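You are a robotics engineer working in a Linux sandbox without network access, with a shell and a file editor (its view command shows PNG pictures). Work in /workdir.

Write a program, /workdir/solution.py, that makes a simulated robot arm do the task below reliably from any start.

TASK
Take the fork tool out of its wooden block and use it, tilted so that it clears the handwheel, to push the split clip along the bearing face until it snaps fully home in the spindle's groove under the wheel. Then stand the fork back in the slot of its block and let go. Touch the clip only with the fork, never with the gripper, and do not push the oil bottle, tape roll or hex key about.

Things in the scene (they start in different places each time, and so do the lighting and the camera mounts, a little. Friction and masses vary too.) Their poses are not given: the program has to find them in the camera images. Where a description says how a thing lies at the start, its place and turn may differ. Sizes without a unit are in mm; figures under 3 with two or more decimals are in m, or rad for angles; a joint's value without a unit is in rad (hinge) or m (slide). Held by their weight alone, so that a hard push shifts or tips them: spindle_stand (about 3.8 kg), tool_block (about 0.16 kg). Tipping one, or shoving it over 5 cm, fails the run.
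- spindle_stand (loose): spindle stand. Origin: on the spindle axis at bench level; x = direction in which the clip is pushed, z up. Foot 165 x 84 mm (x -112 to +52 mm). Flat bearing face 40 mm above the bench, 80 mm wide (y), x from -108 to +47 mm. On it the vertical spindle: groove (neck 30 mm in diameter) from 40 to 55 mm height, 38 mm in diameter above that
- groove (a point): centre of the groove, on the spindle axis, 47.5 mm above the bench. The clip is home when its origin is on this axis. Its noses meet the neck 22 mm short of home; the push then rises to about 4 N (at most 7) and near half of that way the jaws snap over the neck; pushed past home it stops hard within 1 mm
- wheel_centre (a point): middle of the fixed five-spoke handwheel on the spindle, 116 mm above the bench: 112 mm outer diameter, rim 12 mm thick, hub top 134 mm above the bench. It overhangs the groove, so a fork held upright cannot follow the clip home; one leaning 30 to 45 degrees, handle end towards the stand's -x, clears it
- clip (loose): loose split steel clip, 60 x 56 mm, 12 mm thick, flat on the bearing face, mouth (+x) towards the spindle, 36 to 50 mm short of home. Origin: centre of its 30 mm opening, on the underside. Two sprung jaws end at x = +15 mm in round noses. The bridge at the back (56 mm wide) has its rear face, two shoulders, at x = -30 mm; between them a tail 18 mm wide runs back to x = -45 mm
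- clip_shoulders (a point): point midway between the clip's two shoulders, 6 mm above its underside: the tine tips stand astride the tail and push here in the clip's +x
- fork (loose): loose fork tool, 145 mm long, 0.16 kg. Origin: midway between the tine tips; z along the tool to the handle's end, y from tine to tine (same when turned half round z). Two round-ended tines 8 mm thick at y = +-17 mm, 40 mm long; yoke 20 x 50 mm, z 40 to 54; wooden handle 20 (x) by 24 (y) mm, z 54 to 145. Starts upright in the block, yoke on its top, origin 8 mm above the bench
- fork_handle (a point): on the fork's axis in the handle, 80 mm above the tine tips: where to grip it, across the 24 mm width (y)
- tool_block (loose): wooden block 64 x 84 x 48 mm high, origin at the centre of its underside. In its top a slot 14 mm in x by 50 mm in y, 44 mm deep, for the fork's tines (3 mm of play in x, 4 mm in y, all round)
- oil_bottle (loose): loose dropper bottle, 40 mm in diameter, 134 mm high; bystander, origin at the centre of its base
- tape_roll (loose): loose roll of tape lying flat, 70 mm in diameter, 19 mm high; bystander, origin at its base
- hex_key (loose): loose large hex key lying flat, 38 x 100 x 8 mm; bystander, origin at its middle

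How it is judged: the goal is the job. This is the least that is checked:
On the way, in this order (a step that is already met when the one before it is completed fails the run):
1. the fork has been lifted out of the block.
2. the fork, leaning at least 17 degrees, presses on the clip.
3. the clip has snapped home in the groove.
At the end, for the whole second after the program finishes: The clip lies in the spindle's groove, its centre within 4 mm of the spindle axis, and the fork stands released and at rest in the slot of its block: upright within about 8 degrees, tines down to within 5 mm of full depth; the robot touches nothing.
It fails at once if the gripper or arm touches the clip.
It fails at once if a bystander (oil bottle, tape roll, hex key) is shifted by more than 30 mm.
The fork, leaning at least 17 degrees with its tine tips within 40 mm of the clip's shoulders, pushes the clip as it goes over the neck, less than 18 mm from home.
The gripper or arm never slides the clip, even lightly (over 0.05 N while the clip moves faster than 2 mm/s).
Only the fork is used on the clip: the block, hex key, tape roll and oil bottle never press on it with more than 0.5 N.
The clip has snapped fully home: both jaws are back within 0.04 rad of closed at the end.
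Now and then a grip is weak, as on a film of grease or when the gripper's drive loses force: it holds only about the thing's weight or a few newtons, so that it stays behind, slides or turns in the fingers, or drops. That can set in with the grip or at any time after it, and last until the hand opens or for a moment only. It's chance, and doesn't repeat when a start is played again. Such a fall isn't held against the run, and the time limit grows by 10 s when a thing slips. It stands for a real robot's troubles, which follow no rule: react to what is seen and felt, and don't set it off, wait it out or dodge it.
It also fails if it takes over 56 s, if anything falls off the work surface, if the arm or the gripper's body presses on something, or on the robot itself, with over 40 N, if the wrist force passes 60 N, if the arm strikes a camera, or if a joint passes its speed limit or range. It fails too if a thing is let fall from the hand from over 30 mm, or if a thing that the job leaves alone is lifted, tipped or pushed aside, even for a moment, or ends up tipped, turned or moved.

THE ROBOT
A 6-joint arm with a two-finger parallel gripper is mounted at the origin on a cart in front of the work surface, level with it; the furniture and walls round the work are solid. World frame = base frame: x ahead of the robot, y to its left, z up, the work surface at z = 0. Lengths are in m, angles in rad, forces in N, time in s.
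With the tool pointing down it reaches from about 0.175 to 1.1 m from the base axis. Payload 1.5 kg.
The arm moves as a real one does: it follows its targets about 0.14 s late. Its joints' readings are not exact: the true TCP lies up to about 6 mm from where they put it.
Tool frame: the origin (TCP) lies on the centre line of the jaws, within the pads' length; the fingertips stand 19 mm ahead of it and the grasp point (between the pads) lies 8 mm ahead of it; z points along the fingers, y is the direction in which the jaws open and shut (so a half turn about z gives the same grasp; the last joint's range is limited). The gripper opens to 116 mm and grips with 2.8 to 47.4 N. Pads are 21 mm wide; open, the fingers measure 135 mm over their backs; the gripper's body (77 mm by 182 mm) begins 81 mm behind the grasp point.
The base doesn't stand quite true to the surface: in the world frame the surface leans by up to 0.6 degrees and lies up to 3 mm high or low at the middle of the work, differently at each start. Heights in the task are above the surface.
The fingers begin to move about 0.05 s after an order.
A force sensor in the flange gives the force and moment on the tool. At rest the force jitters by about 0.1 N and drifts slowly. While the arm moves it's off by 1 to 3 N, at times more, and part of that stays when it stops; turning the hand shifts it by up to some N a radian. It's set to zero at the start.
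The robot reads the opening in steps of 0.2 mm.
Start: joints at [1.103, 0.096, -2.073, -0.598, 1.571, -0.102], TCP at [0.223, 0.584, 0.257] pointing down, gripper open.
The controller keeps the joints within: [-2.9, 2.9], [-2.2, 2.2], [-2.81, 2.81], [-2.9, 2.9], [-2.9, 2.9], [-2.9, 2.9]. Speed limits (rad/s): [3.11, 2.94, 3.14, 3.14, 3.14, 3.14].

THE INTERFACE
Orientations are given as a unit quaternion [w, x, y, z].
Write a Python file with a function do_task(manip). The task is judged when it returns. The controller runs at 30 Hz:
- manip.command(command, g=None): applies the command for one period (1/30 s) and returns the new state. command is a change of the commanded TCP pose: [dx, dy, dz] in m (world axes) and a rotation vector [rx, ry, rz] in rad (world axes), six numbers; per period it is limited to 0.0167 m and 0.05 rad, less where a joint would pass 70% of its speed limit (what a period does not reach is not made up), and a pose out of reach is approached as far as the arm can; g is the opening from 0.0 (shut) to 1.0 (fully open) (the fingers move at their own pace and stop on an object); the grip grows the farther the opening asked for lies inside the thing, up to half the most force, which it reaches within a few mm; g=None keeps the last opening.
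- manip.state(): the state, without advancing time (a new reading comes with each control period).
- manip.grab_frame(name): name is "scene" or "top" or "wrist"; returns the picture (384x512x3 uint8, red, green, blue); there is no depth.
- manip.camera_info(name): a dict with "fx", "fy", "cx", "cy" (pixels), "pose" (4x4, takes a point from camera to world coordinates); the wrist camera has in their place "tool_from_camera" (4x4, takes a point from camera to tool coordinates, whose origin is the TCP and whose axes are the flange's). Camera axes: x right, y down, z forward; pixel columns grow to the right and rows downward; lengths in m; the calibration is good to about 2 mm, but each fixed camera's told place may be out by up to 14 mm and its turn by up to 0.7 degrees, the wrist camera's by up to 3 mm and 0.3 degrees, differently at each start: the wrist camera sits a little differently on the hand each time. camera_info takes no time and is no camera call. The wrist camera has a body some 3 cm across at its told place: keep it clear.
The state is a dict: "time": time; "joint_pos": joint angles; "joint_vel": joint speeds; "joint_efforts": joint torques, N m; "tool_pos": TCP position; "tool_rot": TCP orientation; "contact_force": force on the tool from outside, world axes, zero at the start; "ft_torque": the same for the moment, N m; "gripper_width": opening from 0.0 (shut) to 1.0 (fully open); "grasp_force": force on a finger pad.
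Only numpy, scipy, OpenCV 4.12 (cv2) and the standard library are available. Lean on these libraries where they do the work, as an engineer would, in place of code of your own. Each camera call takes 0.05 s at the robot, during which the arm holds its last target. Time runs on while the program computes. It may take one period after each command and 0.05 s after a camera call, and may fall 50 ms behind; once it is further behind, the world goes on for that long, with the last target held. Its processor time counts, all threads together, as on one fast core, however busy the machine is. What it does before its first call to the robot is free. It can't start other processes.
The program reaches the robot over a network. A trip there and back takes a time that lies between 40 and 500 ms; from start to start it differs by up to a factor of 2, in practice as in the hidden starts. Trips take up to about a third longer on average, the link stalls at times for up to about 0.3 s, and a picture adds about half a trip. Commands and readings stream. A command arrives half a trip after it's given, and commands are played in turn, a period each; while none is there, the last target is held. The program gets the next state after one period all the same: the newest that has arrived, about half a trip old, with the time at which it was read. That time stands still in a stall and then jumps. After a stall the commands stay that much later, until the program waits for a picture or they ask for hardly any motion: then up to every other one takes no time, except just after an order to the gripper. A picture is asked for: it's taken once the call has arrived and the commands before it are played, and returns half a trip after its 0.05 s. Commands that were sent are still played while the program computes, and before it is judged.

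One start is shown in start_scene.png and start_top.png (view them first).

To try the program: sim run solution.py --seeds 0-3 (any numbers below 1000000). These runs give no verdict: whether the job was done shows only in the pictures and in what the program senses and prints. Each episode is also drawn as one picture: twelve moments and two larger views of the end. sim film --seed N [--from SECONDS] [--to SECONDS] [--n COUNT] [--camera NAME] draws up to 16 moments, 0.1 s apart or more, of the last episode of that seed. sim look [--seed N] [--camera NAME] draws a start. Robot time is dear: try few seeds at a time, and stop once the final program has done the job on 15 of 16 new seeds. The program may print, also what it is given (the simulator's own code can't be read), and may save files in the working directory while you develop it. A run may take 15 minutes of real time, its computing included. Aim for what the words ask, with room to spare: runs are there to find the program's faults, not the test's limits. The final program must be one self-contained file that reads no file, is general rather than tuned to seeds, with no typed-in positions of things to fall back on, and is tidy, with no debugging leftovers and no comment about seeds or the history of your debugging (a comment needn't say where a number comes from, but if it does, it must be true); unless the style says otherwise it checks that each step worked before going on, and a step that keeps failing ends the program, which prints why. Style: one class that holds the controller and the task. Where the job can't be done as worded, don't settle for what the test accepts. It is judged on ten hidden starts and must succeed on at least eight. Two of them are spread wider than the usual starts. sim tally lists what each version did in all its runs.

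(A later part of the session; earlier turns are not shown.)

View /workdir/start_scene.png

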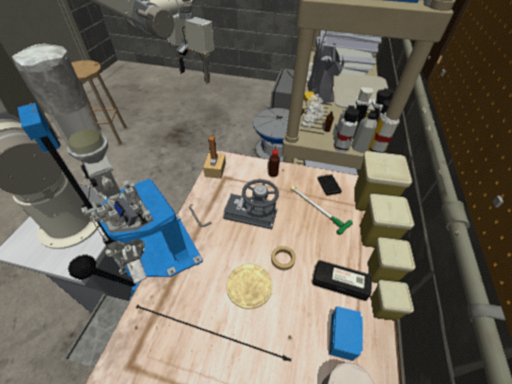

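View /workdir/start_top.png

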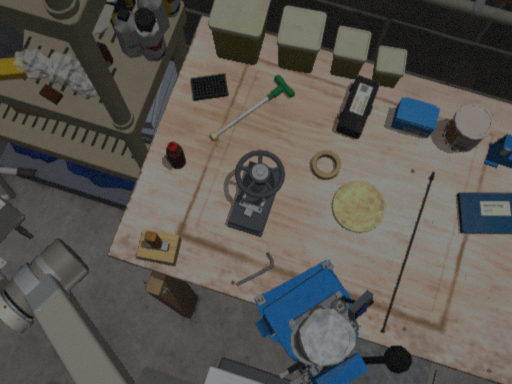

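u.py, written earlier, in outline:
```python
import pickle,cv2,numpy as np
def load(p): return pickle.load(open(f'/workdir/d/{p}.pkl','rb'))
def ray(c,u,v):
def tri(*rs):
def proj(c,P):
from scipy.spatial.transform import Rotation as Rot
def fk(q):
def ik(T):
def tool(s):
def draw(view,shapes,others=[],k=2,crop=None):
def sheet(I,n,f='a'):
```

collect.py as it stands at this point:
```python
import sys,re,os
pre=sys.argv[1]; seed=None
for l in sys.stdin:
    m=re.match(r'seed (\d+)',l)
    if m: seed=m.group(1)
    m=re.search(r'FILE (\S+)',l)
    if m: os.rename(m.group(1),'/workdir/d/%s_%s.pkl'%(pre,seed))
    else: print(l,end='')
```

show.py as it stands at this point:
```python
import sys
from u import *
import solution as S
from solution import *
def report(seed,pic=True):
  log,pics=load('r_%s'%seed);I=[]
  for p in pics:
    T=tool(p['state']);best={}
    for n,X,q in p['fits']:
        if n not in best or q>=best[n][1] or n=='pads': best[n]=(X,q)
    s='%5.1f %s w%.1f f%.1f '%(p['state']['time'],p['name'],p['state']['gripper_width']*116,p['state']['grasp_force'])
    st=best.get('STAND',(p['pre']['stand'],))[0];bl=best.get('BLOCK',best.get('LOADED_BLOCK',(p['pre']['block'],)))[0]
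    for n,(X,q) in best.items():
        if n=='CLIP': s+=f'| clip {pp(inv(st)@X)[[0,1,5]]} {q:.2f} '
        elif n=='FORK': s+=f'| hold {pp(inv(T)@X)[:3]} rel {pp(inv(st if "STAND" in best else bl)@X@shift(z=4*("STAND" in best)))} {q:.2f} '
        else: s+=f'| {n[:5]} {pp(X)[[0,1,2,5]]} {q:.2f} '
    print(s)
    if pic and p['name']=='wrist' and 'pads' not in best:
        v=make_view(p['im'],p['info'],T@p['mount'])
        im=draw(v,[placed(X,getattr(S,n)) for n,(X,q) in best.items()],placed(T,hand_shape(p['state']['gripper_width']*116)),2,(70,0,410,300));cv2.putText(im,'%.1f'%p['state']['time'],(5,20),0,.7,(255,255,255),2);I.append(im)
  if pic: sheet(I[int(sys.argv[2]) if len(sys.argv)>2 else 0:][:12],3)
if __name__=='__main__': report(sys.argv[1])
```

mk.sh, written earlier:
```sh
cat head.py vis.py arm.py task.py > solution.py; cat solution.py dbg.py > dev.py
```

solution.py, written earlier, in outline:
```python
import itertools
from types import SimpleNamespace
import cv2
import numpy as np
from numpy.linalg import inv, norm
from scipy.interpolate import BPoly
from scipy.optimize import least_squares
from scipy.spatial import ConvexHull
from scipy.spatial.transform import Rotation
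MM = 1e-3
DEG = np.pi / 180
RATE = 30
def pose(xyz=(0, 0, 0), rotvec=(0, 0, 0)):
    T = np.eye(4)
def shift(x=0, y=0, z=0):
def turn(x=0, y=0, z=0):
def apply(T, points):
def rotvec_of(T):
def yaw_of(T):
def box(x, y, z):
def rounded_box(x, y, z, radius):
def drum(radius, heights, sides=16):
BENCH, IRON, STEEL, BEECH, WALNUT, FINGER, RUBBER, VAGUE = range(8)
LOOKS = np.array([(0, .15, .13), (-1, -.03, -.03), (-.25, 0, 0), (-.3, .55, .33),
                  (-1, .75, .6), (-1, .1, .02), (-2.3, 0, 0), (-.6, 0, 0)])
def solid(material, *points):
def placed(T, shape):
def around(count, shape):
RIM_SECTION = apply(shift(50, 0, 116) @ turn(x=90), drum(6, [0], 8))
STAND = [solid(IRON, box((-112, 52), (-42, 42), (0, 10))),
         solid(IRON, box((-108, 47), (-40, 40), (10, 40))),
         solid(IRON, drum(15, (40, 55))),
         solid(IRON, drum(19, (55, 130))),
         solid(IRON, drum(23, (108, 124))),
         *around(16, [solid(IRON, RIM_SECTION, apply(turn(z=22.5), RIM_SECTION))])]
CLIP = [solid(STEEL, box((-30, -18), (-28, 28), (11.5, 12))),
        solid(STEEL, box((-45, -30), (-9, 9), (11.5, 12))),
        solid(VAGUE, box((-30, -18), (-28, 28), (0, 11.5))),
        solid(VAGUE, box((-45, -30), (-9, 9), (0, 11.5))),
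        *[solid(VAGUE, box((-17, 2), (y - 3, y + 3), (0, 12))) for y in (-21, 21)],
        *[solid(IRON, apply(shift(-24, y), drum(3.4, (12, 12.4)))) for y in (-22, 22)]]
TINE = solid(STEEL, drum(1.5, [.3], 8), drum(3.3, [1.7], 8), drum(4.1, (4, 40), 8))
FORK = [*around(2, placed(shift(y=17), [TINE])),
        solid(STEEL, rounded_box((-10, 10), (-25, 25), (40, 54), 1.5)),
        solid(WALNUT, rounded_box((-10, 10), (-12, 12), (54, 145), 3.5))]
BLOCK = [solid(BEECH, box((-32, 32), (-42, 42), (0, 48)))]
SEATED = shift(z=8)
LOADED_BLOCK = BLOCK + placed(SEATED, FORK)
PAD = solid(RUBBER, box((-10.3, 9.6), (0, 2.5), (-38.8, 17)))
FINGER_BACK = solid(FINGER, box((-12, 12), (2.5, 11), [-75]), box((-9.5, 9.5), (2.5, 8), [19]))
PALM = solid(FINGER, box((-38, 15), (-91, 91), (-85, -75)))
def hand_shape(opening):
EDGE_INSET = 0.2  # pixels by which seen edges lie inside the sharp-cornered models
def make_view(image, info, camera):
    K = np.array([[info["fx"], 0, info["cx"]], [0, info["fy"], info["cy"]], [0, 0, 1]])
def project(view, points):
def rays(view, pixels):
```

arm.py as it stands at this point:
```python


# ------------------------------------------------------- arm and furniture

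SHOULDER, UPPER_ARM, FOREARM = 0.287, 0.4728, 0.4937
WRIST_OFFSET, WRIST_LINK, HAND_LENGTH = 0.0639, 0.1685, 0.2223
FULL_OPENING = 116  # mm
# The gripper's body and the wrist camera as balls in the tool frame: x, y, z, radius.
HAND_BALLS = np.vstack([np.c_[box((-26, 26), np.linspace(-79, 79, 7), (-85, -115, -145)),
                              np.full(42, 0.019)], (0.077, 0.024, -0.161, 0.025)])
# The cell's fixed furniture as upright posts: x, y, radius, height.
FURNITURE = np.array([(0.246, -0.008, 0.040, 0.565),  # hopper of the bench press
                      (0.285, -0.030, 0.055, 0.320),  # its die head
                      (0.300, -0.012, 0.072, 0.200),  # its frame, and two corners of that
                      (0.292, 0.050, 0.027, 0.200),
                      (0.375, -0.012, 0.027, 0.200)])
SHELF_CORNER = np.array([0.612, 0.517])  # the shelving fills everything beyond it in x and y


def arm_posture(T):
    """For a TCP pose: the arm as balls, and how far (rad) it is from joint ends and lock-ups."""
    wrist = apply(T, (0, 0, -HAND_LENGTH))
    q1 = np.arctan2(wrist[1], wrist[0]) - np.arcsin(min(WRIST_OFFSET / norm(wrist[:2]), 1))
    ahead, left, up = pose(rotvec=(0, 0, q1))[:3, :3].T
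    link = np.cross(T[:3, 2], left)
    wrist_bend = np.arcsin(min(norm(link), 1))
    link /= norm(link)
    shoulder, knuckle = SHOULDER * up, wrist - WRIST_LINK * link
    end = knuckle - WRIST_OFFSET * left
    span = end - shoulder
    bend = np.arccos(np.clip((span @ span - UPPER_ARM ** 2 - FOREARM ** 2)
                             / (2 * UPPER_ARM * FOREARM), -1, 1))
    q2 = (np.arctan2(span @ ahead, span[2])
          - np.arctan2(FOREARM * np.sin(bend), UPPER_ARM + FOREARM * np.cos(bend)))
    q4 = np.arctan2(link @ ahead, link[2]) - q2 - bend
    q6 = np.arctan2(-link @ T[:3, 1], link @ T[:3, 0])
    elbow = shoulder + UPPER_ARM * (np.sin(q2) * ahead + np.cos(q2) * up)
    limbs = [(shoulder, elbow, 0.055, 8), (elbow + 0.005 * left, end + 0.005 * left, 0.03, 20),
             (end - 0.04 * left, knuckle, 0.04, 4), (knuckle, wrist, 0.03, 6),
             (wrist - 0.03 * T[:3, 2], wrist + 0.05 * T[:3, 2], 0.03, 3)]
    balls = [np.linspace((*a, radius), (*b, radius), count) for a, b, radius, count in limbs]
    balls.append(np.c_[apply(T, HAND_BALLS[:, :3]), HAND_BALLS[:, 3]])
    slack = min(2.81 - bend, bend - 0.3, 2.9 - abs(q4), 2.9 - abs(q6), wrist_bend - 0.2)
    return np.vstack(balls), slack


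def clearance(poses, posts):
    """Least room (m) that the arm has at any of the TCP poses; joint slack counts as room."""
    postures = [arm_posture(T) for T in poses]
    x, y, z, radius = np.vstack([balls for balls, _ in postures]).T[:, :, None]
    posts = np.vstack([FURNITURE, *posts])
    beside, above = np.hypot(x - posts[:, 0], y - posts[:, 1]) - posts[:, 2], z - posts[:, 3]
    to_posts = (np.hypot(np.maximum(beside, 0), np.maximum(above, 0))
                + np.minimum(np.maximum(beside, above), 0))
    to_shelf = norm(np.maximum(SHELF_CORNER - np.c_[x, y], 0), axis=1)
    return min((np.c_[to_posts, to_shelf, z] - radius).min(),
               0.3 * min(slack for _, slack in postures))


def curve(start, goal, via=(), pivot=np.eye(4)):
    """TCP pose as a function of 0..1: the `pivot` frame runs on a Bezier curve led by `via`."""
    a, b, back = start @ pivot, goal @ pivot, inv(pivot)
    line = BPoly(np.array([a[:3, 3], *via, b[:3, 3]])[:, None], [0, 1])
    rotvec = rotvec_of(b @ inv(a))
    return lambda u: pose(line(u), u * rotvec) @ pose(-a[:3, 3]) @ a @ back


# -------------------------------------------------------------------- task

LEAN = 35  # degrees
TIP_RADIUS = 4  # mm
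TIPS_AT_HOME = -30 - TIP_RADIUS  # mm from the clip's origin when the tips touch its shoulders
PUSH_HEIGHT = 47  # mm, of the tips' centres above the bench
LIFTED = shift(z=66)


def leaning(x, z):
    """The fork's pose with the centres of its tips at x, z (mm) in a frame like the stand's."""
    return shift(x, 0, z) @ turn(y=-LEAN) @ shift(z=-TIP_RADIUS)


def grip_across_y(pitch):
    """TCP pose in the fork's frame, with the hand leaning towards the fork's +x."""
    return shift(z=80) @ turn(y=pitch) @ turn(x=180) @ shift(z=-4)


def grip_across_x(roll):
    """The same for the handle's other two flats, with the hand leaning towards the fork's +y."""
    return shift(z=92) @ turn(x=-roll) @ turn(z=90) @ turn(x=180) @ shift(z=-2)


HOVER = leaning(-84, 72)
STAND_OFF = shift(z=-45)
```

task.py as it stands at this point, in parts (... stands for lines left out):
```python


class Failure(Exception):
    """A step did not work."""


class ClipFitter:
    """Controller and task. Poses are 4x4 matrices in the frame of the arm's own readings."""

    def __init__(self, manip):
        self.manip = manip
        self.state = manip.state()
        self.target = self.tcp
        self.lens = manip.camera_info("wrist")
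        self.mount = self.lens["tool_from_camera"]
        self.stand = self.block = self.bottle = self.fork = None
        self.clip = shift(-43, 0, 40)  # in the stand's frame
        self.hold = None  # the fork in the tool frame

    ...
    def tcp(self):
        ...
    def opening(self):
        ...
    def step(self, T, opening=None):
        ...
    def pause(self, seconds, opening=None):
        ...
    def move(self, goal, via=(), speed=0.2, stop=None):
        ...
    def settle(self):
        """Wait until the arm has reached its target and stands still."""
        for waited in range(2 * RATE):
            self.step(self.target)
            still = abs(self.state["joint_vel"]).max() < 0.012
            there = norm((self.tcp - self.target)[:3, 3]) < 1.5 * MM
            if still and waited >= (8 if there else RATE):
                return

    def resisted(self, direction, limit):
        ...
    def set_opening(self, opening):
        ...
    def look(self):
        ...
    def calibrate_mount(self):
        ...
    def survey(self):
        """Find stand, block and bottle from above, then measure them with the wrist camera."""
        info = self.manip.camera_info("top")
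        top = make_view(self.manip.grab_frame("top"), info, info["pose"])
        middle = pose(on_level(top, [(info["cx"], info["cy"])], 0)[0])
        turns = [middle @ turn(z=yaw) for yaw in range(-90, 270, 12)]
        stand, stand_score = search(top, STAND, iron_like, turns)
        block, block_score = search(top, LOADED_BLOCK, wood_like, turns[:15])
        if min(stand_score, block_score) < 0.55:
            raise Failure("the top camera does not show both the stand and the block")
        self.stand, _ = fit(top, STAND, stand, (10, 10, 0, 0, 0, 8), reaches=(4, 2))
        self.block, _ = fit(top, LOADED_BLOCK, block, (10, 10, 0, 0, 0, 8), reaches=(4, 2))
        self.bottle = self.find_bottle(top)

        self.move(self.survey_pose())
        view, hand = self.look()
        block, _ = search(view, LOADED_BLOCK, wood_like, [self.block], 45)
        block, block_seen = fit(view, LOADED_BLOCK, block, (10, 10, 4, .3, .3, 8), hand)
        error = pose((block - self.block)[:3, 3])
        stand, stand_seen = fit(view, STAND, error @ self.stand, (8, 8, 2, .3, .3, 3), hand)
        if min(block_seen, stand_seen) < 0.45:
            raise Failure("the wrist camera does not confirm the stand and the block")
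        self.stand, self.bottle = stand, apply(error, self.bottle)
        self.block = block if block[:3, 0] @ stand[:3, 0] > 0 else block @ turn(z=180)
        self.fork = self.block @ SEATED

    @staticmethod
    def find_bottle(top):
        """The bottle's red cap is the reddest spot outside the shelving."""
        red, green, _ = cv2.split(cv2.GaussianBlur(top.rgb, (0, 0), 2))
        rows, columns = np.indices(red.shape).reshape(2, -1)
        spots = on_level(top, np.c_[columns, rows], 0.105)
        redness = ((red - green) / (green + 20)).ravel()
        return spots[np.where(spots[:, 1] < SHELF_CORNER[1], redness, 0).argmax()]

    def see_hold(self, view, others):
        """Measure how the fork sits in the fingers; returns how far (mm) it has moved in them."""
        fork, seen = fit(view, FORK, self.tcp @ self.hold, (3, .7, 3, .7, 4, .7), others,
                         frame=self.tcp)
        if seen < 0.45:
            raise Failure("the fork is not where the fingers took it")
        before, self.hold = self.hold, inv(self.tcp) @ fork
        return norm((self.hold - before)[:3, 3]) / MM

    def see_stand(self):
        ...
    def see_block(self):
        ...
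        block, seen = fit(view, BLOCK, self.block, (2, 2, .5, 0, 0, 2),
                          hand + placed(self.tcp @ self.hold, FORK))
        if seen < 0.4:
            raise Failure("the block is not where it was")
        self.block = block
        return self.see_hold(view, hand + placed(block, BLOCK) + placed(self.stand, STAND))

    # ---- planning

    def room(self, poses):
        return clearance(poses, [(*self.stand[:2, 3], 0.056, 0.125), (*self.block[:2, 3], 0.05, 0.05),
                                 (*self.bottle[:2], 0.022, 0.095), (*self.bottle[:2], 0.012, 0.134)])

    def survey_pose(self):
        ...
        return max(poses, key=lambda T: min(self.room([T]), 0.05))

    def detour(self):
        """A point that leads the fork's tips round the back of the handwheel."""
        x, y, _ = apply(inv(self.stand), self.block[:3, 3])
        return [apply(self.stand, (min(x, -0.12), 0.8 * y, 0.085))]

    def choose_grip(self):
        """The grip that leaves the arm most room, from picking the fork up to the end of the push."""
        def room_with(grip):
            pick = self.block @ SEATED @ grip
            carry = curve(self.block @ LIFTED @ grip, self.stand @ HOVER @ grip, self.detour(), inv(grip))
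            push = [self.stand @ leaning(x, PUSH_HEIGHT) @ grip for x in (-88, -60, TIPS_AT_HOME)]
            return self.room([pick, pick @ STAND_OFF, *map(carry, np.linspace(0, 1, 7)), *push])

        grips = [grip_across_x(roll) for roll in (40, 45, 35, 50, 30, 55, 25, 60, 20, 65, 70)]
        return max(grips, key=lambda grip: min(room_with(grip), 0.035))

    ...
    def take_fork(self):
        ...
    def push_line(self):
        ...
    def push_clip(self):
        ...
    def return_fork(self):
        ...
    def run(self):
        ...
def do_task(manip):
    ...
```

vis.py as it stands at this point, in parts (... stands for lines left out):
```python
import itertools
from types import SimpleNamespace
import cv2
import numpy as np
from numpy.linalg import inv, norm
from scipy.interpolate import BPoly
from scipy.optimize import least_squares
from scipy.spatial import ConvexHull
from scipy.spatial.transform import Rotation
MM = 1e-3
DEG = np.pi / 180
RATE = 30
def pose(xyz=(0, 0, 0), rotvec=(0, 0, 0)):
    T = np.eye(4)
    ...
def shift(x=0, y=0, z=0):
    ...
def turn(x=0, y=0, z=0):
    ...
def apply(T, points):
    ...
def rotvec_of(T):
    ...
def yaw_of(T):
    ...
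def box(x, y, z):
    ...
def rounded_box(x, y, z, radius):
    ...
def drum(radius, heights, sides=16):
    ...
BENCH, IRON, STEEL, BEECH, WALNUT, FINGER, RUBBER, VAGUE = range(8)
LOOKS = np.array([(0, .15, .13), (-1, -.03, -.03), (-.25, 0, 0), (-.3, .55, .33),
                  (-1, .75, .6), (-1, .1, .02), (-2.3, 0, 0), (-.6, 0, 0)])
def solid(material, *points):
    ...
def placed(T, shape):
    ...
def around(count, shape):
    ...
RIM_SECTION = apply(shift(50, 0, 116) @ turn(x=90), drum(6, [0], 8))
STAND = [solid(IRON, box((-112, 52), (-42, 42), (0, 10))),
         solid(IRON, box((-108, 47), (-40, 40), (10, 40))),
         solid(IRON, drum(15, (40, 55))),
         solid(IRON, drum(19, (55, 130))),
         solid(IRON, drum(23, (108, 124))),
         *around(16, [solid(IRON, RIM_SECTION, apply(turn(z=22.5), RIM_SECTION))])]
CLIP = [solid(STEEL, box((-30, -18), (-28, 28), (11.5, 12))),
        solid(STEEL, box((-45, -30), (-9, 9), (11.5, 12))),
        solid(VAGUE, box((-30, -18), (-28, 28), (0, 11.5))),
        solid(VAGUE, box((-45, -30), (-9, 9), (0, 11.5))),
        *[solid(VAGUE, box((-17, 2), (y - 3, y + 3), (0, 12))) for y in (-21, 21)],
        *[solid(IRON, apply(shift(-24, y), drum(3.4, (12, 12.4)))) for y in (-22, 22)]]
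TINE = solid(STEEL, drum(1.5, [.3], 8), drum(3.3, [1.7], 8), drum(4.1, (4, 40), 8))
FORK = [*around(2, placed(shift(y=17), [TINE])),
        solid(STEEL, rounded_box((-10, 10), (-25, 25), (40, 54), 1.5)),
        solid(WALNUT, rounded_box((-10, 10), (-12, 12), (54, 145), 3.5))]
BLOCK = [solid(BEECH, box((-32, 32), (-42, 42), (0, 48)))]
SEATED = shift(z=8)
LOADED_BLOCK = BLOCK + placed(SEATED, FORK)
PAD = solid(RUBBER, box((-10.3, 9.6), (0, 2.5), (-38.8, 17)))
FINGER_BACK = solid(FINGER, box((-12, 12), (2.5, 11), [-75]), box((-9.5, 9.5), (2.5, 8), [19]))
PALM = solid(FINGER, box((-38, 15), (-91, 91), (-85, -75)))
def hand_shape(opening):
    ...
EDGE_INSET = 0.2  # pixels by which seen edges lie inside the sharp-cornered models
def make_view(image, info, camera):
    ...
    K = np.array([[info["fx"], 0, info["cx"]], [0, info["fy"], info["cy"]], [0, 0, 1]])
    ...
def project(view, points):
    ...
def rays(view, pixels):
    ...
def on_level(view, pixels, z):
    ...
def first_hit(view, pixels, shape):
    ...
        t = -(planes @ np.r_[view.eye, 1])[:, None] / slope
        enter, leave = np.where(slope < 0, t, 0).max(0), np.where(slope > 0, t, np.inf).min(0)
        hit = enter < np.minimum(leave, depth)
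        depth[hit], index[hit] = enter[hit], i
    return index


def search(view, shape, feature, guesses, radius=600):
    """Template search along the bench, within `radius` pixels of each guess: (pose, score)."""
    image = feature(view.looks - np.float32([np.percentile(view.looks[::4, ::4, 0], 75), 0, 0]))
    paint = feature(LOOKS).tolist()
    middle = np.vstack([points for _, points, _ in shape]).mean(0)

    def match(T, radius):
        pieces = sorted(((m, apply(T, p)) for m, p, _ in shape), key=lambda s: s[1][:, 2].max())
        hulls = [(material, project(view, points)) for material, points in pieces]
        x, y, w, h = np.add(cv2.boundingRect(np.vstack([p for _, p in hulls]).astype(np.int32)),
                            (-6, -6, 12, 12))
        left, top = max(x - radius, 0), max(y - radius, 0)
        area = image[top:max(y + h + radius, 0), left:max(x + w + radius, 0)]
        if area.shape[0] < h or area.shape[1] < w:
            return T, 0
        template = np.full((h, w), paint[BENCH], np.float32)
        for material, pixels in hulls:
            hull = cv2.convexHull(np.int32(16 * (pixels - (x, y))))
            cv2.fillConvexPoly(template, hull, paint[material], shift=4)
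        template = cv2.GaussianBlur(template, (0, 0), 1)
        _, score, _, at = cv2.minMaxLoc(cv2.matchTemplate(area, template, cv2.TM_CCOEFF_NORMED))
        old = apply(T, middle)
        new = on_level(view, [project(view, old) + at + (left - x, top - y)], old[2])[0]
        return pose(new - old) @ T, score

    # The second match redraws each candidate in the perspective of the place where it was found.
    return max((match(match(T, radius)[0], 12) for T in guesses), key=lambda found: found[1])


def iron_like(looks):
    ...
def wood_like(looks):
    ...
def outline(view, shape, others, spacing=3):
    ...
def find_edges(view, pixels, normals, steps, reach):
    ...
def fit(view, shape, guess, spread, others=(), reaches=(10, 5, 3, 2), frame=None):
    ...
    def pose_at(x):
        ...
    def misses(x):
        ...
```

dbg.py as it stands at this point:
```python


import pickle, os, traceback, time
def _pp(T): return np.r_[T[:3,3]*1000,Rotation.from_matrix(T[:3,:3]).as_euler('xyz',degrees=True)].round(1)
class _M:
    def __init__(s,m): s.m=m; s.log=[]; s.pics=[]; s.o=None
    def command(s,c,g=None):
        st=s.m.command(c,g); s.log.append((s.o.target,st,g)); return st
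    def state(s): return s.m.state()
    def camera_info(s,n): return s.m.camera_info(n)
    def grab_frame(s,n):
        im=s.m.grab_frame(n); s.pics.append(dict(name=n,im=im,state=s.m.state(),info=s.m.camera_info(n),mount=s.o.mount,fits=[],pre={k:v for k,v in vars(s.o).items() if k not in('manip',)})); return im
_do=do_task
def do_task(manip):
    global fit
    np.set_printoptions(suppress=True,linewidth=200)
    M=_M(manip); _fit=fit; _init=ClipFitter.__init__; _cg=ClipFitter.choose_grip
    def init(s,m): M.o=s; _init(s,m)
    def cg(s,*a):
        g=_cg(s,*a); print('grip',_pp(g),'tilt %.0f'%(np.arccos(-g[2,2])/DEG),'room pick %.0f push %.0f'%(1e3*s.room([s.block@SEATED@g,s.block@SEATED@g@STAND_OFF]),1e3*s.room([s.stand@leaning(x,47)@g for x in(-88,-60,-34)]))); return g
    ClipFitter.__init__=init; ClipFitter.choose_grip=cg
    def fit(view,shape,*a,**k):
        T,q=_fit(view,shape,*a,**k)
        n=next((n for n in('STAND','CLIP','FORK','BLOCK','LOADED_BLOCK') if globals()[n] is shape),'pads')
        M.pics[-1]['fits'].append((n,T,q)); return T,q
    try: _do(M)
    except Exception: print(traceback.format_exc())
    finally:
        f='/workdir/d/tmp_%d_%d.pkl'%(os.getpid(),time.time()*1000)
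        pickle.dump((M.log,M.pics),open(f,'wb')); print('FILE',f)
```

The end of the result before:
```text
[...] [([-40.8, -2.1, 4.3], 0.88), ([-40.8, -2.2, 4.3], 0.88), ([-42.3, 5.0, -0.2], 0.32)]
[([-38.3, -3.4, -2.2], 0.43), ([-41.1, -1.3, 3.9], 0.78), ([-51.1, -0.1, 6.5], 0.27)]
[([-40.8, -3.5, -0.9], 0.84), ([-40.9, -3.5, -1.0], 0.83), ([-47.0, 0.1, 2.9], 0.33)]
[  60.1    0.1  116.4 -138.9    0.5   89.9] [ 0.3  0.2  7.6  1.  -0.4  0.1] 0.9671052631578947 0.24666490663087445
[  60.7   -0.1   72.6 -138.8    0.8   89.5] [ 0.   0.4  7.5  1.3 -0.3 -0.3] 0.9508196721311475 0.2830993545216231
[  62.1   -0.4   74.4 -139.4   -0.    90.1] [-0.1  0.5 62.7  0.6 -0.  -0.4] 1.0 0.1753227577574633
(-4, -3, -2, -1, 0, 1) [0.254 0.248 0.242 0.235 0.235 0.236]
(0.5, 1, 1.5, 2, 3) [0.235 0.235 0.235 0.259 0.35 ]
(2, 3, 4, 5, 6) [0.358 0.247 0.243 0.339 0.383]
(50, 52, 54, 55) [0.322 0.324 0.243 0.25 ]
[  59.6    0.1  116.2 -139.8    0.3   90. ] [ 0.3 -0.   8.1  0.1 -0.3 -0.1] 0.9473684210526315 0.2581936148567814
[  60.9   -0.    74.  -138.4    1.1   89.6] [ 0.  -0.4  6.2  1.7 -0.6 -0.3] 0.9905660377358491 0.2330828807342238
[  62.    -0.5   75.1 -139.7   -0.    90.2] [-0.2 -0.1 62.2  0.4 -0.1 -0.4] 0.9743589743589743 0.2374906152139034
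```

```bash
cd /workdir; python3 - <<'E'
s=open('arm.py').read()
s=s.replace("""SHELF_CORNER = np.array([0.612, 0.517])  # the shelving fills everything beyond it in x and y
""","""# The shelving fills everything beyond its corner post in x and y.
SHELF_POST, SHELF_POST_RADIUS = np.array([0.645, 0.550]), 0.032
""")
s=s.replace("norm(np.maximum(SHELF_CORNER - np.c_[x, y], 0), axis=1)","norm(np.maximum(SHELF_POST - np.c_[x, y], 0), axis=1) - SHELF_POST_RADIUS")
s=s[:s.index("LEAN = 35")]+'''TIP_RADIUS = 4  # mm
TIPS = shift(z=TIP_RADIUS)  # midway between the centres of the round tips, in the fork's frame
TIPS_AT_HOME = -30 - TIP_RADIUS  # mm from the clip's origin when the tips touch its shoulders
TOUCH_HEIGHT = 40 + TIP_RADIUS  # mm above the bench when they touch the bearing face
PUSH_HEIGHT = TOUCH_HEIGHT + 2.5
LIFTED = shift(z=68)  # the fork clear of its block
OPEN = 52  # mm


def grip_across_y(pitch):
    """TCP pose in the fork's frame, with the hand leaning towards the fork's +x."""
    return shift(z=90) @ turn(y=pitch) @ turn(x=180) @ shift(z=-6)


def grip_across_x(roll):
    """The same for the handle's other two flats, with the hand leaning towards the fork's +y."""
    return shift(z=102) @ turn(x=-roll) @ turn(z=90) @ turn(x=180) @ shift(z=-6)
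'''
open('arm.py','w').write(s)
E
sed -i 's/SHELF_CORNER/SHELF_POST/' task.py; sh mk.sh; cat > c7.py <<'E'
from u import *
from solution import *
T=load('tops');o=ClipFitter.__new__(ClipFitter)
P=load('poses');keys=list(P)
def room(g,lean,bank,psi):
    L=lambda x,z:o.stand@shift(x,0,z)@turn(z=psi)@turn(x=-bank)@turn(y=-lean)@shift(z=-4)@g
    return o.room([o.block@SEATED@g,o.block@LIFTED@g,L(-83,78),L(-83,46),L(-58,46),L(-34,46)])
for s in keys:
    im,c=T[s];o.stand,o.block,_=P[s];o.bottle=o.find_bottle(make_view(im,c,c['pose']))
    def b(*a): return '%3d@%d'%max((1e3*room(grip_across_x(r),*a),r) for r in range(20,76,5))
    if int(b(35,0,0).split('@')[0])<30: print(s,b(35,0,0),'l31',b(31,0,0),'l42',b(42,0,0),'bank',b(32,5,0),'psi',b(32,0,-4),'both',b(32,5,-4),'Y',[int(1e3*room(grip_across_y(p),32,0,0)) for p in (10,20,30)])
E
python3 c7.py
```

```text
103  22@65 l31  22@65 l42  19@70 bank  22@65 psi  22@65 both  22@50 Y [-77, -52, -30]
106  13@40 l31  21@35 l42   4@45 bank  21@35 psi  26@30 both  27@30 Y [-49, -36, -36]
107  19@20 l31  19@20 l42  19@20 bank  19@20 psi  19@20 both  19@20 Y [0, -1, 4]
110  23@50 l31  25@45 l42  22@50 bank  26@45 psi  27@40 both  28@40 Y [-17, -21, -20]
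114  22@45 l31  29@40 l42  15@50 bank  29@40 psi  32@35 both  37@35 Y [-51, -49, -17]
124  19@45 l31  22@40 l42  16@50 bank  23@40 psi  23@40 both  26@35 Y [-53, -38, -17]
126  -6@60 l31  -4@60 l42  -6@60 bank  -2@55 psi   5@55 both   5@55 Y [-82, -52, -37]
127  10@35 l31  18@30 l42  10@35 bank  18@30 psi  20@25 both  27@25 Y [-42, -36, -13]
129  27@65 l31  33@70 l42  17@65 bank  28@60 psi  35@65 both  34@60 Y [-57, -33, -32]
135  10@40 l31  16@35 l42   7@40 bank  18@35 psi  18@35 both  21@30 Y [-33, -47, -47]
138  26@65 l31  30@60 l42  25@65 bank  30@60 psi  34@55 both  34@55 Y [-73, -52, -25]
144  27@30 l31  27@30 l42  19@35 bank  33@25 psi  27@30 both  34@25 Y [-53, -49, -36]
145  29@50 l31  30@45 l42  27@55 bank  29@45 psi  32@40 both  30@40 Y [-27, -32, -33]
147  27@30 l31  34@25 l42  19@35 bank  34@25 psi  34@25 both  38@20 Y [-13, -8, -9]
3  20@35 l31  25@30 l42  14@40 bank  29@30 psi  30@30 both  32@25 Y [-42, -34, -14]
9  24@40 l31  27@35 l42  20@45 bank  31@35 psi  31@35 both  35@30 Y [-54, -55, -40]
```

```bash
cd /workdir; sed -i 's/^TIP_RADIUS = 4  # mm/LEAN = 33  # degrees\nTIP_RADIUS = 4  # mm/' arm.py; python3 - <<'E'
s=open('task.py').read()
s=s.replace('''class ClipFitter:''','''class Setback(Failure):
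    """A step did not work, but may after the fork has been put back and gripped afresh."""


class ClipFitter:''')
s=s.replace('''        self.stand = self.block = self.bottle = self.fork = None
        self.clip = shift(-43, 0, 40)  # in the stand's frame
        self.hold = None  # the fork in the tool frame
''','''        self.stand = self.block = self.bottle = None
        self.clip = None  # in the stand's frame
        self.hold = None  # the fork in the tool frame, while it is held
        self.skew = 0  # degrees by which the fork is turned from the stand's x while pushing
        self.clip_home = False
''')
s=s.replace('''        self.fork = self.block @ SEATED

''','''        self.see_clip(view, hand, [shift(x, 0, 40) for x in (-37, -41, -45, -49)])

''')
a=s.index("    def see_hold(");b=s.index("    # ---- planning")
s=s[:a]+'''    def see_clip(self, view, others, guesses):
        others = others + placed(self.stand, STAND)
        clip, seen = best(fit(view, CLIP, self.stand @ guess, (3, 2, 0, 0, 0, 3), others, (5, 3, 2))
                          for guess in guesses)
        if seen < 0.4:
            raise Setback("the clip cannot be made out")
        self.clip = inv(self.stand) @ clip

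    def see_hold(self, view, others, settling=False):
        """Measure how the fork sits in the fingers; returns how far (mm) it has moved in them."""
        before = self.tcp @ self.hold
        fork, seen = fit(view, FORK, before, (2, .5, 2, .4, 2, .4), others, frame=self.tcp)
        if seen < 0.6:
            guesses = [self.tcp @ turn(y=angle) @ self.hold @ shift(z=slide)
                       for angle in (0, -12, 12) for slide in (-40, -26, -12, 0, 12, 26)]
            guess, _ = best(fit(view, FORK, guess, (8, 0, 8, 0, 8, 0), others, (12, 4), self.tcp)
                            for guess in guesses)
            fork, seen = best([(fork, seen),
                               fit(view, FORK, guess, (5, .5, 5, .4, 6, .4), others, frame=self.tcp)])
        if seen < 0.45:
            raise Setback("the fork cannot be made out in the fingers")
        marks = box([0], [17], (0, 54, 145))
        change = project(view, apply(fork, marks)) - project(view, apply(before, marks))
        if norm(change, axis=1).mean() < 2 and not settling:
            return 0
        self.hold = inv(self.tcp) @ fork
        return norm((fork - before)[:3, 3]) / MM

    def see_stand(self, clip_guesses):
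        """Measure the stand and the clip, and check the grip, in one picture."""
        view, hand = self.look()
        others = hand + placed(self.block, BLOCK)
        if self.see_hold(view, others + placed(self.stand, STAND + placed(self.clip, CLIP))) > 5:
            raise Setback("the fork has slipped in the fingers")
        others += placed(self.tcp @ self.hold, FORK)
        stand, seen = fit(view, STAND, self.stand, (1, 1, 2, .2, .2, .5), others)
        if seen < 0.4:
            raise Setback("the stand cannot be made out")
        self.stand = stand
        self.see_clip(view, others, clip_guesses)

    def see_block(self):
        """Measure the block and the held fork; returns how far (mm) that has moved in the grip."""
        view, hand = self.look()
        moved = self.see_hold(view, hand + placed(self.block, BLOCK), settling=True)
        block, seen = fit(view, BLOCK, self.block, (2, 2, .3, 0, 0, 2),
                          hand + placed(self.tcp @ self.hold, FORK))
        if seen > 0.5:
            self.block = block
        return moved

    def see_seated_fork(self):
        """Measure the block; returns the pose of the fork, or None if it is not seated there."""
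        view, hand = self.look()
        block, seen = fit(view, LOADED_BLOCK, self.block, (1.5, 1.5, 3, .2, .2, 1), hand)
        if seen > 0.5:
            self.block = block
        fork, seen = fit(view, FORK, self.block @ SEATED, (1.5, 1.5, 0, 0, 0, 2),
                         hand + placed(self.block, BLOCK), (6, 3, 2))
        return fork if seen > 0.5 and norm((inv(self.block) @ fork)[:2, 3]) < 6 * MM else None

'''+s[b:]
a=s.index("    def choose_grip(")
s=s[:a]+'''    def leaning(self, x, y, z):
        """The fork's pose for pushing, with its tips at x, y, z (mm) in the stand's frame."""
        return self.stand @ shift(x, y, z) @ turn(z=self.skew) @ turn(y=-LEAN) @ inv(TIPS)

    def behind_clip(self, z):
        """The fork astride the clip's tail, a little short of its shoulders."""
        x, y, _ = apply(self.clip, ((TIPS_AT_HOME - 6) * MM, 0, 0)) / MM
        return self.leaning(x, y, z)

    def at_home(self, beyond=0):
        """The fork when it has pushed the clip home, or `beyond` that (mm)."""
        return self.leaning(*apply(turn(z=self.skew), (TIPS_AT_HOME + beyond, 0, PUSH_HEIGHT)))

    def choose_grip(self):
        """A grip that leaves the arm room from picking the fork up to the end of the push.

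        Gripped across its y, the fork would put the forearm into the bench press at most of
        the stand's places. Across its x the hand can lean sideways, away from the press.
        """
        def room_with(grip):
            carry = curve(self.block @ LIFTED @ grip, self.behind_clip(HOVER_HEIGHT) @ grip,
                          self.detour(), inv(grip))
            push = curve(self.behind_clip(TOUCH_HEIGHT) @ grip, self.at_home() @ grip)
            return self.room([self.block @ SEATED @ grip, *map(carry, np.linspace(0, 1, 7)),
                              *map(push, (0, 0.5, 1))])

        grips = [grip_across_x(roll) for roll in (40, 45, 35, 50, 30, 55, 25, 60, 20, 65, 70)]
        for self.skew in (0, -2, -4):
            grip, room = best((grip, min(room_with(grip), 0.035)) for grip in grips)
            if room > 0.012:
                break
        if room < -0.01:
            raise Failure("no grip keeps the arm clear of the press, the shelving and the bottle")
        return grip

    # ---- steps of the job

    def carry(self, fork, via=(), speed=0.14, stop=None):
        """Move the held fork to a pose."""
        def watch():
            if self.opening < 12:
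                raise Setback("the fork has left the fingers")
            return stop is not None and stop()

        return self.move(fork @ inv(self.hold), via, speed, watch)

    def tips(self, frame):
        """Where the held fork's tips are, in mm in `frame`."""
        return (inv(frame) @ self.tcp @ self.hold @ TIPS)[:3, 3] / MM

    def take_fork(self):
        grip = self.choose_grip()
        goal = self.block @ SEATED @ grip
        above = goal[:3, 3] + (0, 0, min(self.target[2, 3] - goal[2, 3], 0.14))
        self.step(self.target, OPEN)
        self.move(goal, [above] * 3, speed=0.17)
        fork = self.see_seated_fork()
        if fork is None:
            raise Setback("the fork is not standing in its block")
        self.move(fork @ grip)
        self.settle()
        self.set_opening(0)
        self.hold = inv(self.tcp) @ fork
        self.carry(shift(z=60) @ self.target @ self.hold, speed=0.04)
        if self.see_block() > 7:
            raise Setback("the fork has slipped in the fingers")

    def set_tips_down(self):
        """Lower the tips astride the tail until they touch the bearing face."""
        if self.carry(self.behind_clip(TOUCH_HEIGHT + 4), speed=0.02, stop=self.resisted(DOWN, 3)):
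            raise Setback("a tine came down on the clip")
        stop = self.resisted(DOWN, 2.5)
        self.settle()
        touched = self.creep(self.behind_clip(TOUCH_HEIGHT - 6), 0.005, stop)
        error = self.tips(self.stand)[2] - TOUCH_HEIGHT
        print('touch error %.1f' % error)
        if not touched or error > 5:
            raise Setback("the tips did not come down on the bearing face")
        self.stand = shift(z=error) @ self.stand

    def creep(self, fork, speed, stop):
        """Move the held fork at a steady, slow pace until `stop`; returns whether that came."""
        goal = fork @ inv(self.hold)
        path = curve(self.target, goal)
        count = max(round(norm((goal - self.target)[:3, 3]) / speed * RATE), 5)
        for i in range(1, count + RATE // 2):
            self.step(path(min(i / count, 1)))
            if stop():
                return True
        return False

    def push_clip(self):
        self.carry(self.behind_clip(HOVER_HEIGHT), self.detour())
        self.see_stand([self.clip])
        self.carry(self.behind_clip(62), speed=0.04)
        self.settle()
        self.set_tips_down()
        self.carry(self.behind_clip(PUSH_HEIGHT))
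        self.settle()
        stop = self.resisted(self.stand[:3, 0], 9)
        if not self.carry(self.at_home(-3), speed=0.018, stop=stop):
            print('stop', self.creep(self.at_home(4), 0.003, stop))
        print('tips', self.tips(self.stand).round(1))
        reached = self.tips(self.stand)[0] - TIPS_AT_HOME
        self.withdraw()
        self.see_stand([shift(z=40) @ turn(z=self.skew), shift(reached, 0, 40), self.clip])
        short = norm(self.clip[:2, 3]) / MM
        if short > 2.5:
            raise Setback(f"the clip is still {short:.0f} mm from home")
        self.clip_home = True

    def withdraw(self):
        """Back the fork out from under the handwheel and raise it clear of the clip."""
        x, y, z = self.tips(self.stand)
        back = min(x - 3, -76)
        self.carry(self.leaning(back, y, HOVER_HEIGHT),
                   [apply(self.stand, np.array([(x + back) / 2, y, z + 4]) * MM)], speed=0.05)

    def return_fork(self):
        if norm(self.tips(self.block)[:2]) > 40:
            if self.tips(self.stand)[2] < HOVER_HEIGHT - 10:
                self.withdraw()
            self.carry(self.block @ LIFTED, self.detour())
            self.see_block()
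        if self.tips(self.block)[2] > 48:
            self.carry(self.block @ shift(z=54), speed=0.04)
            self.settle()
        stop = self.resisted(DOWN, 4)
        if not self.carry(self.block @ shift(z=11), speed=0.028, stop=stop):
            self.creep(self.block @ shift(z=5), 0.006, stop)
        depth = self.tips(self.block)[2] - TIP_RADIUS
        print('depth %.1f' % depth)
        if depth > 14:
            self.carry(self.block @ LIFTED, speed=0.05)
            self.see_block()
            raise Setback("the tines do not go into the slot")
        self.release()

    def release(self):
        self.set_opening(OPEN)
        self.hold = None
        self.move(shift(z=30) @ self.target)
        if self.see_seated_fork() is None:
            raise Setback("the fork is not standing in its block")

    def run(self):
        self.calibrate_mount()
        self.survey()
        for _ in range(4):
            try:
                if self.hold is not None:
                    self.return_fork()
                if not self.clip_home:
                    self.take_fork()
                    self.push_clip()
                    self.return_fork()
                return
            except Setback as setback:
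                print(f"{self.state['time']:.1f} s: {setback}")
        raise Failure("too many attempts went wrong")


def do_task(manip):
    try:
        ClipFitter(manip).run()
        print("Done: the clip is home and the fork stands in its block.")
    except Failure as failure:
        print(f"Stopped: {failure}.")
'''
s=s.replace('''            if still and waited >= (8 if there else RATE):
                return
''','''            if still and waited >= (6 if there else RATE):
                return
''')
s=s.replace('''        self.move(self.survey_pose())
        view, hand = self.look()
''','''        self.move(self.survey_pose())
        self.pause(0.4)
        view, hand = self.look()
''').replace('''for x in (-37, -41, -45, -49)])
''','''for x in (-37, -41, -45, -49)])
        self.pause(0.1)
        self.target = self.tcp  # the arm is at rest, so this is where the commands have put it
''')
open('task.py','w').write(s)
s=open('arm.py').read()
s=s.replace("LIFTED =","HOVER_HEIGHT = 80\nDOWN = np.array([0, 0, -1])\nLIFTED =");open('arm.py','w').write(s)
s=open('vis.py').read()
s=s.replace("def search(",'''def best(scored):
    """The (candidate, score) pair with the highest score; the first among equals."""
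    return max(scored, key=lambda pair: pair[1])


def search(''').replace("max((match(match(T, radius)[0], 12) for T in guesses), key=lambda found: found[1])","best(match(match(T, radius)[0], 12) for T in guesses)");open('vis.py','w').write(s)
s=open('dbg.py').read()
s=s.replace("s.block@SEATED@g@STAND_OFF","s.block@LIFTED@g").replace("[s.stand@leaning(x,47)@g for x in(-88,-60,-34)]","[s.behind_clip(44)@g,s.at_home()@g]").replace("'grip',_pp(g),","'skew',s.skew,");open('dbg.py','w').write(s)
E
sh mk.sh; sim run dev.py --seeds 9-10 | python3 collect.py r; python3 show.py 9; python3 show.py 10
```

View /workdir/pics/a.png

```text
seed 9: ran (31.16 s, 0.45 s of it while the program computed)
  peaks (forces smoothed over 0.04 s; joint_speed as a share of its limit): {'wrist_N': 12.36, 'joint_speed': 0.54}
  printed:
    skew 0 tilt 40 room pick 29 push 35
    touch error -0.6
    stop False
    tips [-31.9  -0.4  44.8]
    depth 7.4
    Done: the clip is home and the fork stands in its block.
seed 10: ran (29.12 s, 0.47 s of it while the program computed)
  peaks (forces smoothed over 0.04 s; joint_speed as a share of its limit): {'wrist_N': 12.71, 'joint_speed': 0.25}
  printed:
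    skew 0 tilt 40 room pick 104 push 66
    touch error 0.4
    stop True
    tips [-32.1  -0.7  45.1]
    depth 7.9
    Done: the clip is home and the fork stands in its block.
seed 9 drawn, picture: /workdir/pics/film_19_9.png
seed 10 drawn, picture: /workdir/pics/film_19_10.png
2 run
  0.1 wrist w115.9 f0.0 | pads [-0.   0.  -0.1  0. ] 0.74 
  0.3 top w115.9 f0.0 | STAND [550.4 174.1   0.    6.1] 0.97 | LOADE [477.4 311.8  -0.  -19.4] 0.90 
  3.4 wrist w115.9 f0.0 | LOADE [466.8 308.7   4.9 -19.7] 0.87 | STAND [539.7 170.6   5.2   6.6] 0.88 | clip [-38.8   1.6   3.7] 0.82 
  5.6 wrist w52.0 f0.0 | LOADE [466.1 309.1   3.5 -19.8] 0.89 | hold [66.5 -1.  85.5] rel [-0.1 -0.3  8.   0.   0.  -0.5] 0.88 
  9.1 wrist w19.8 f23.7 | hold [65.7 -0.  84.8] rel [-0.6 -0.2 67.2  0.3 -0.  -0.6] 0.88 | BLOCK [466.2 309.    3.5 -19.8] 0.85 
 11.3 wrist w19.8 f23.7 | hold [65.2 -0.3 86.7] rel [-76.8  -2.8  80.6  -0.6 -32.9  -0. ] 0.81 | STAND [538.5 171.1   3.9   6.7] 0.69 | clip [-38.3   2.4   5.5] 0.88 
 22.4 wrist w19.8 f23.7 | hold [65.5 -0.5 86.2] rel [-76.5  -0.8  78.1  -0.1 -32.9  -0.3] 0.83 | STAND [539.1 171.    3.9   7.1] 0.69 | clip [ 2.5 -0.2 -1. ] 0.75 
 24.5 wrist w19.8 f23.7 | hold [65.9 -0.4 85.1] rel [-0.8 -0.4 67.6  0.3  0.1 -0. ] 0.89 | BLOCK [466.4 309.1   3.5 -19.8] 0.88 
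 29.8 wrist w52.0 f0.0 | LOADE [465.7 308.3   2.3 -19.7] 0.76 | hold [ 84.7  -0.2 106.3] rel [ 0.3  1.2  8.   0.   0.  -0.1] 0.83 
  0.1 wrist w115.9 f0.0 | pads [-0.   0.  -0.1  0. ] 0.97 
  0.2 top w115.9 f0.0 | STAND [546.6 168.8   0.  -16.4] 0.92 | LOADE [363.  319.9  -0.   -8. ] 0.76 
  3.2 wrist w115.9 f0.0 | LOADE [365.8 314.6   6.8  -7.6] 0.89 | STAND [549.8 165.7   7.1 -15. ] 0.91 | clip [-40.9  -2.    4.3] 0.90 
  5.7 wrist w52.0 f0.0 | LOADE [365.8 316.6   7.2  -7.5] 0.98 | hold [66.9 -0.5 83.1] rel [-0.  -0.2  8.   0.   0.  -0.5] 0.96 
  8.6 wrist w19.8 f23.7 | hold [65.2 -0.3 84.4] rel [-0.9  0.4 67.9  0.3  0.1 -0.5] 0.98 | BLOCK [365.9 316.1   7.3  -7.4] 0.99 
 10.4 wrist w19.8 f23.7 | hold [64.8 -0.5 85.8] rel [-80.1  -5.2  81.3  -0.2 -33.1  -0.4] 0.92 | STAND [549.6 166.2   5.5 -14.5] 0.75 | clip [-41.3  -1.6   3.9] 0.80 
 21.1 wrist w19.8 f23.7 | hold [65.  -0.7 85.6] rel [-75.6  -1.8  79.2  -0.1 -32.9  -0. ] 0.96 | STAND [549.6 166.5   5.8 -14.3] 0.76 | clip [ 2.2 -0.2 -1.7] 0.74 
 22.8 wrist w19.8 f23.7 | hold [65.3 -0.6 84.7] rel [-0.8 -0.8 67.7  0.2  0.1 -0. ] 0.98 | BLOCK [366.1 316.5   7.3  -7.4] 0.99 
 27.8 wrist w52.0 f0.0 | LOADE [365.7 316.2   6.9  -7.4] 0.97 | hold [ 83.7  -0.7 106.9] rel [ 0.1 -0.2  8.   0.   0.  -0.6] 0.94
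```

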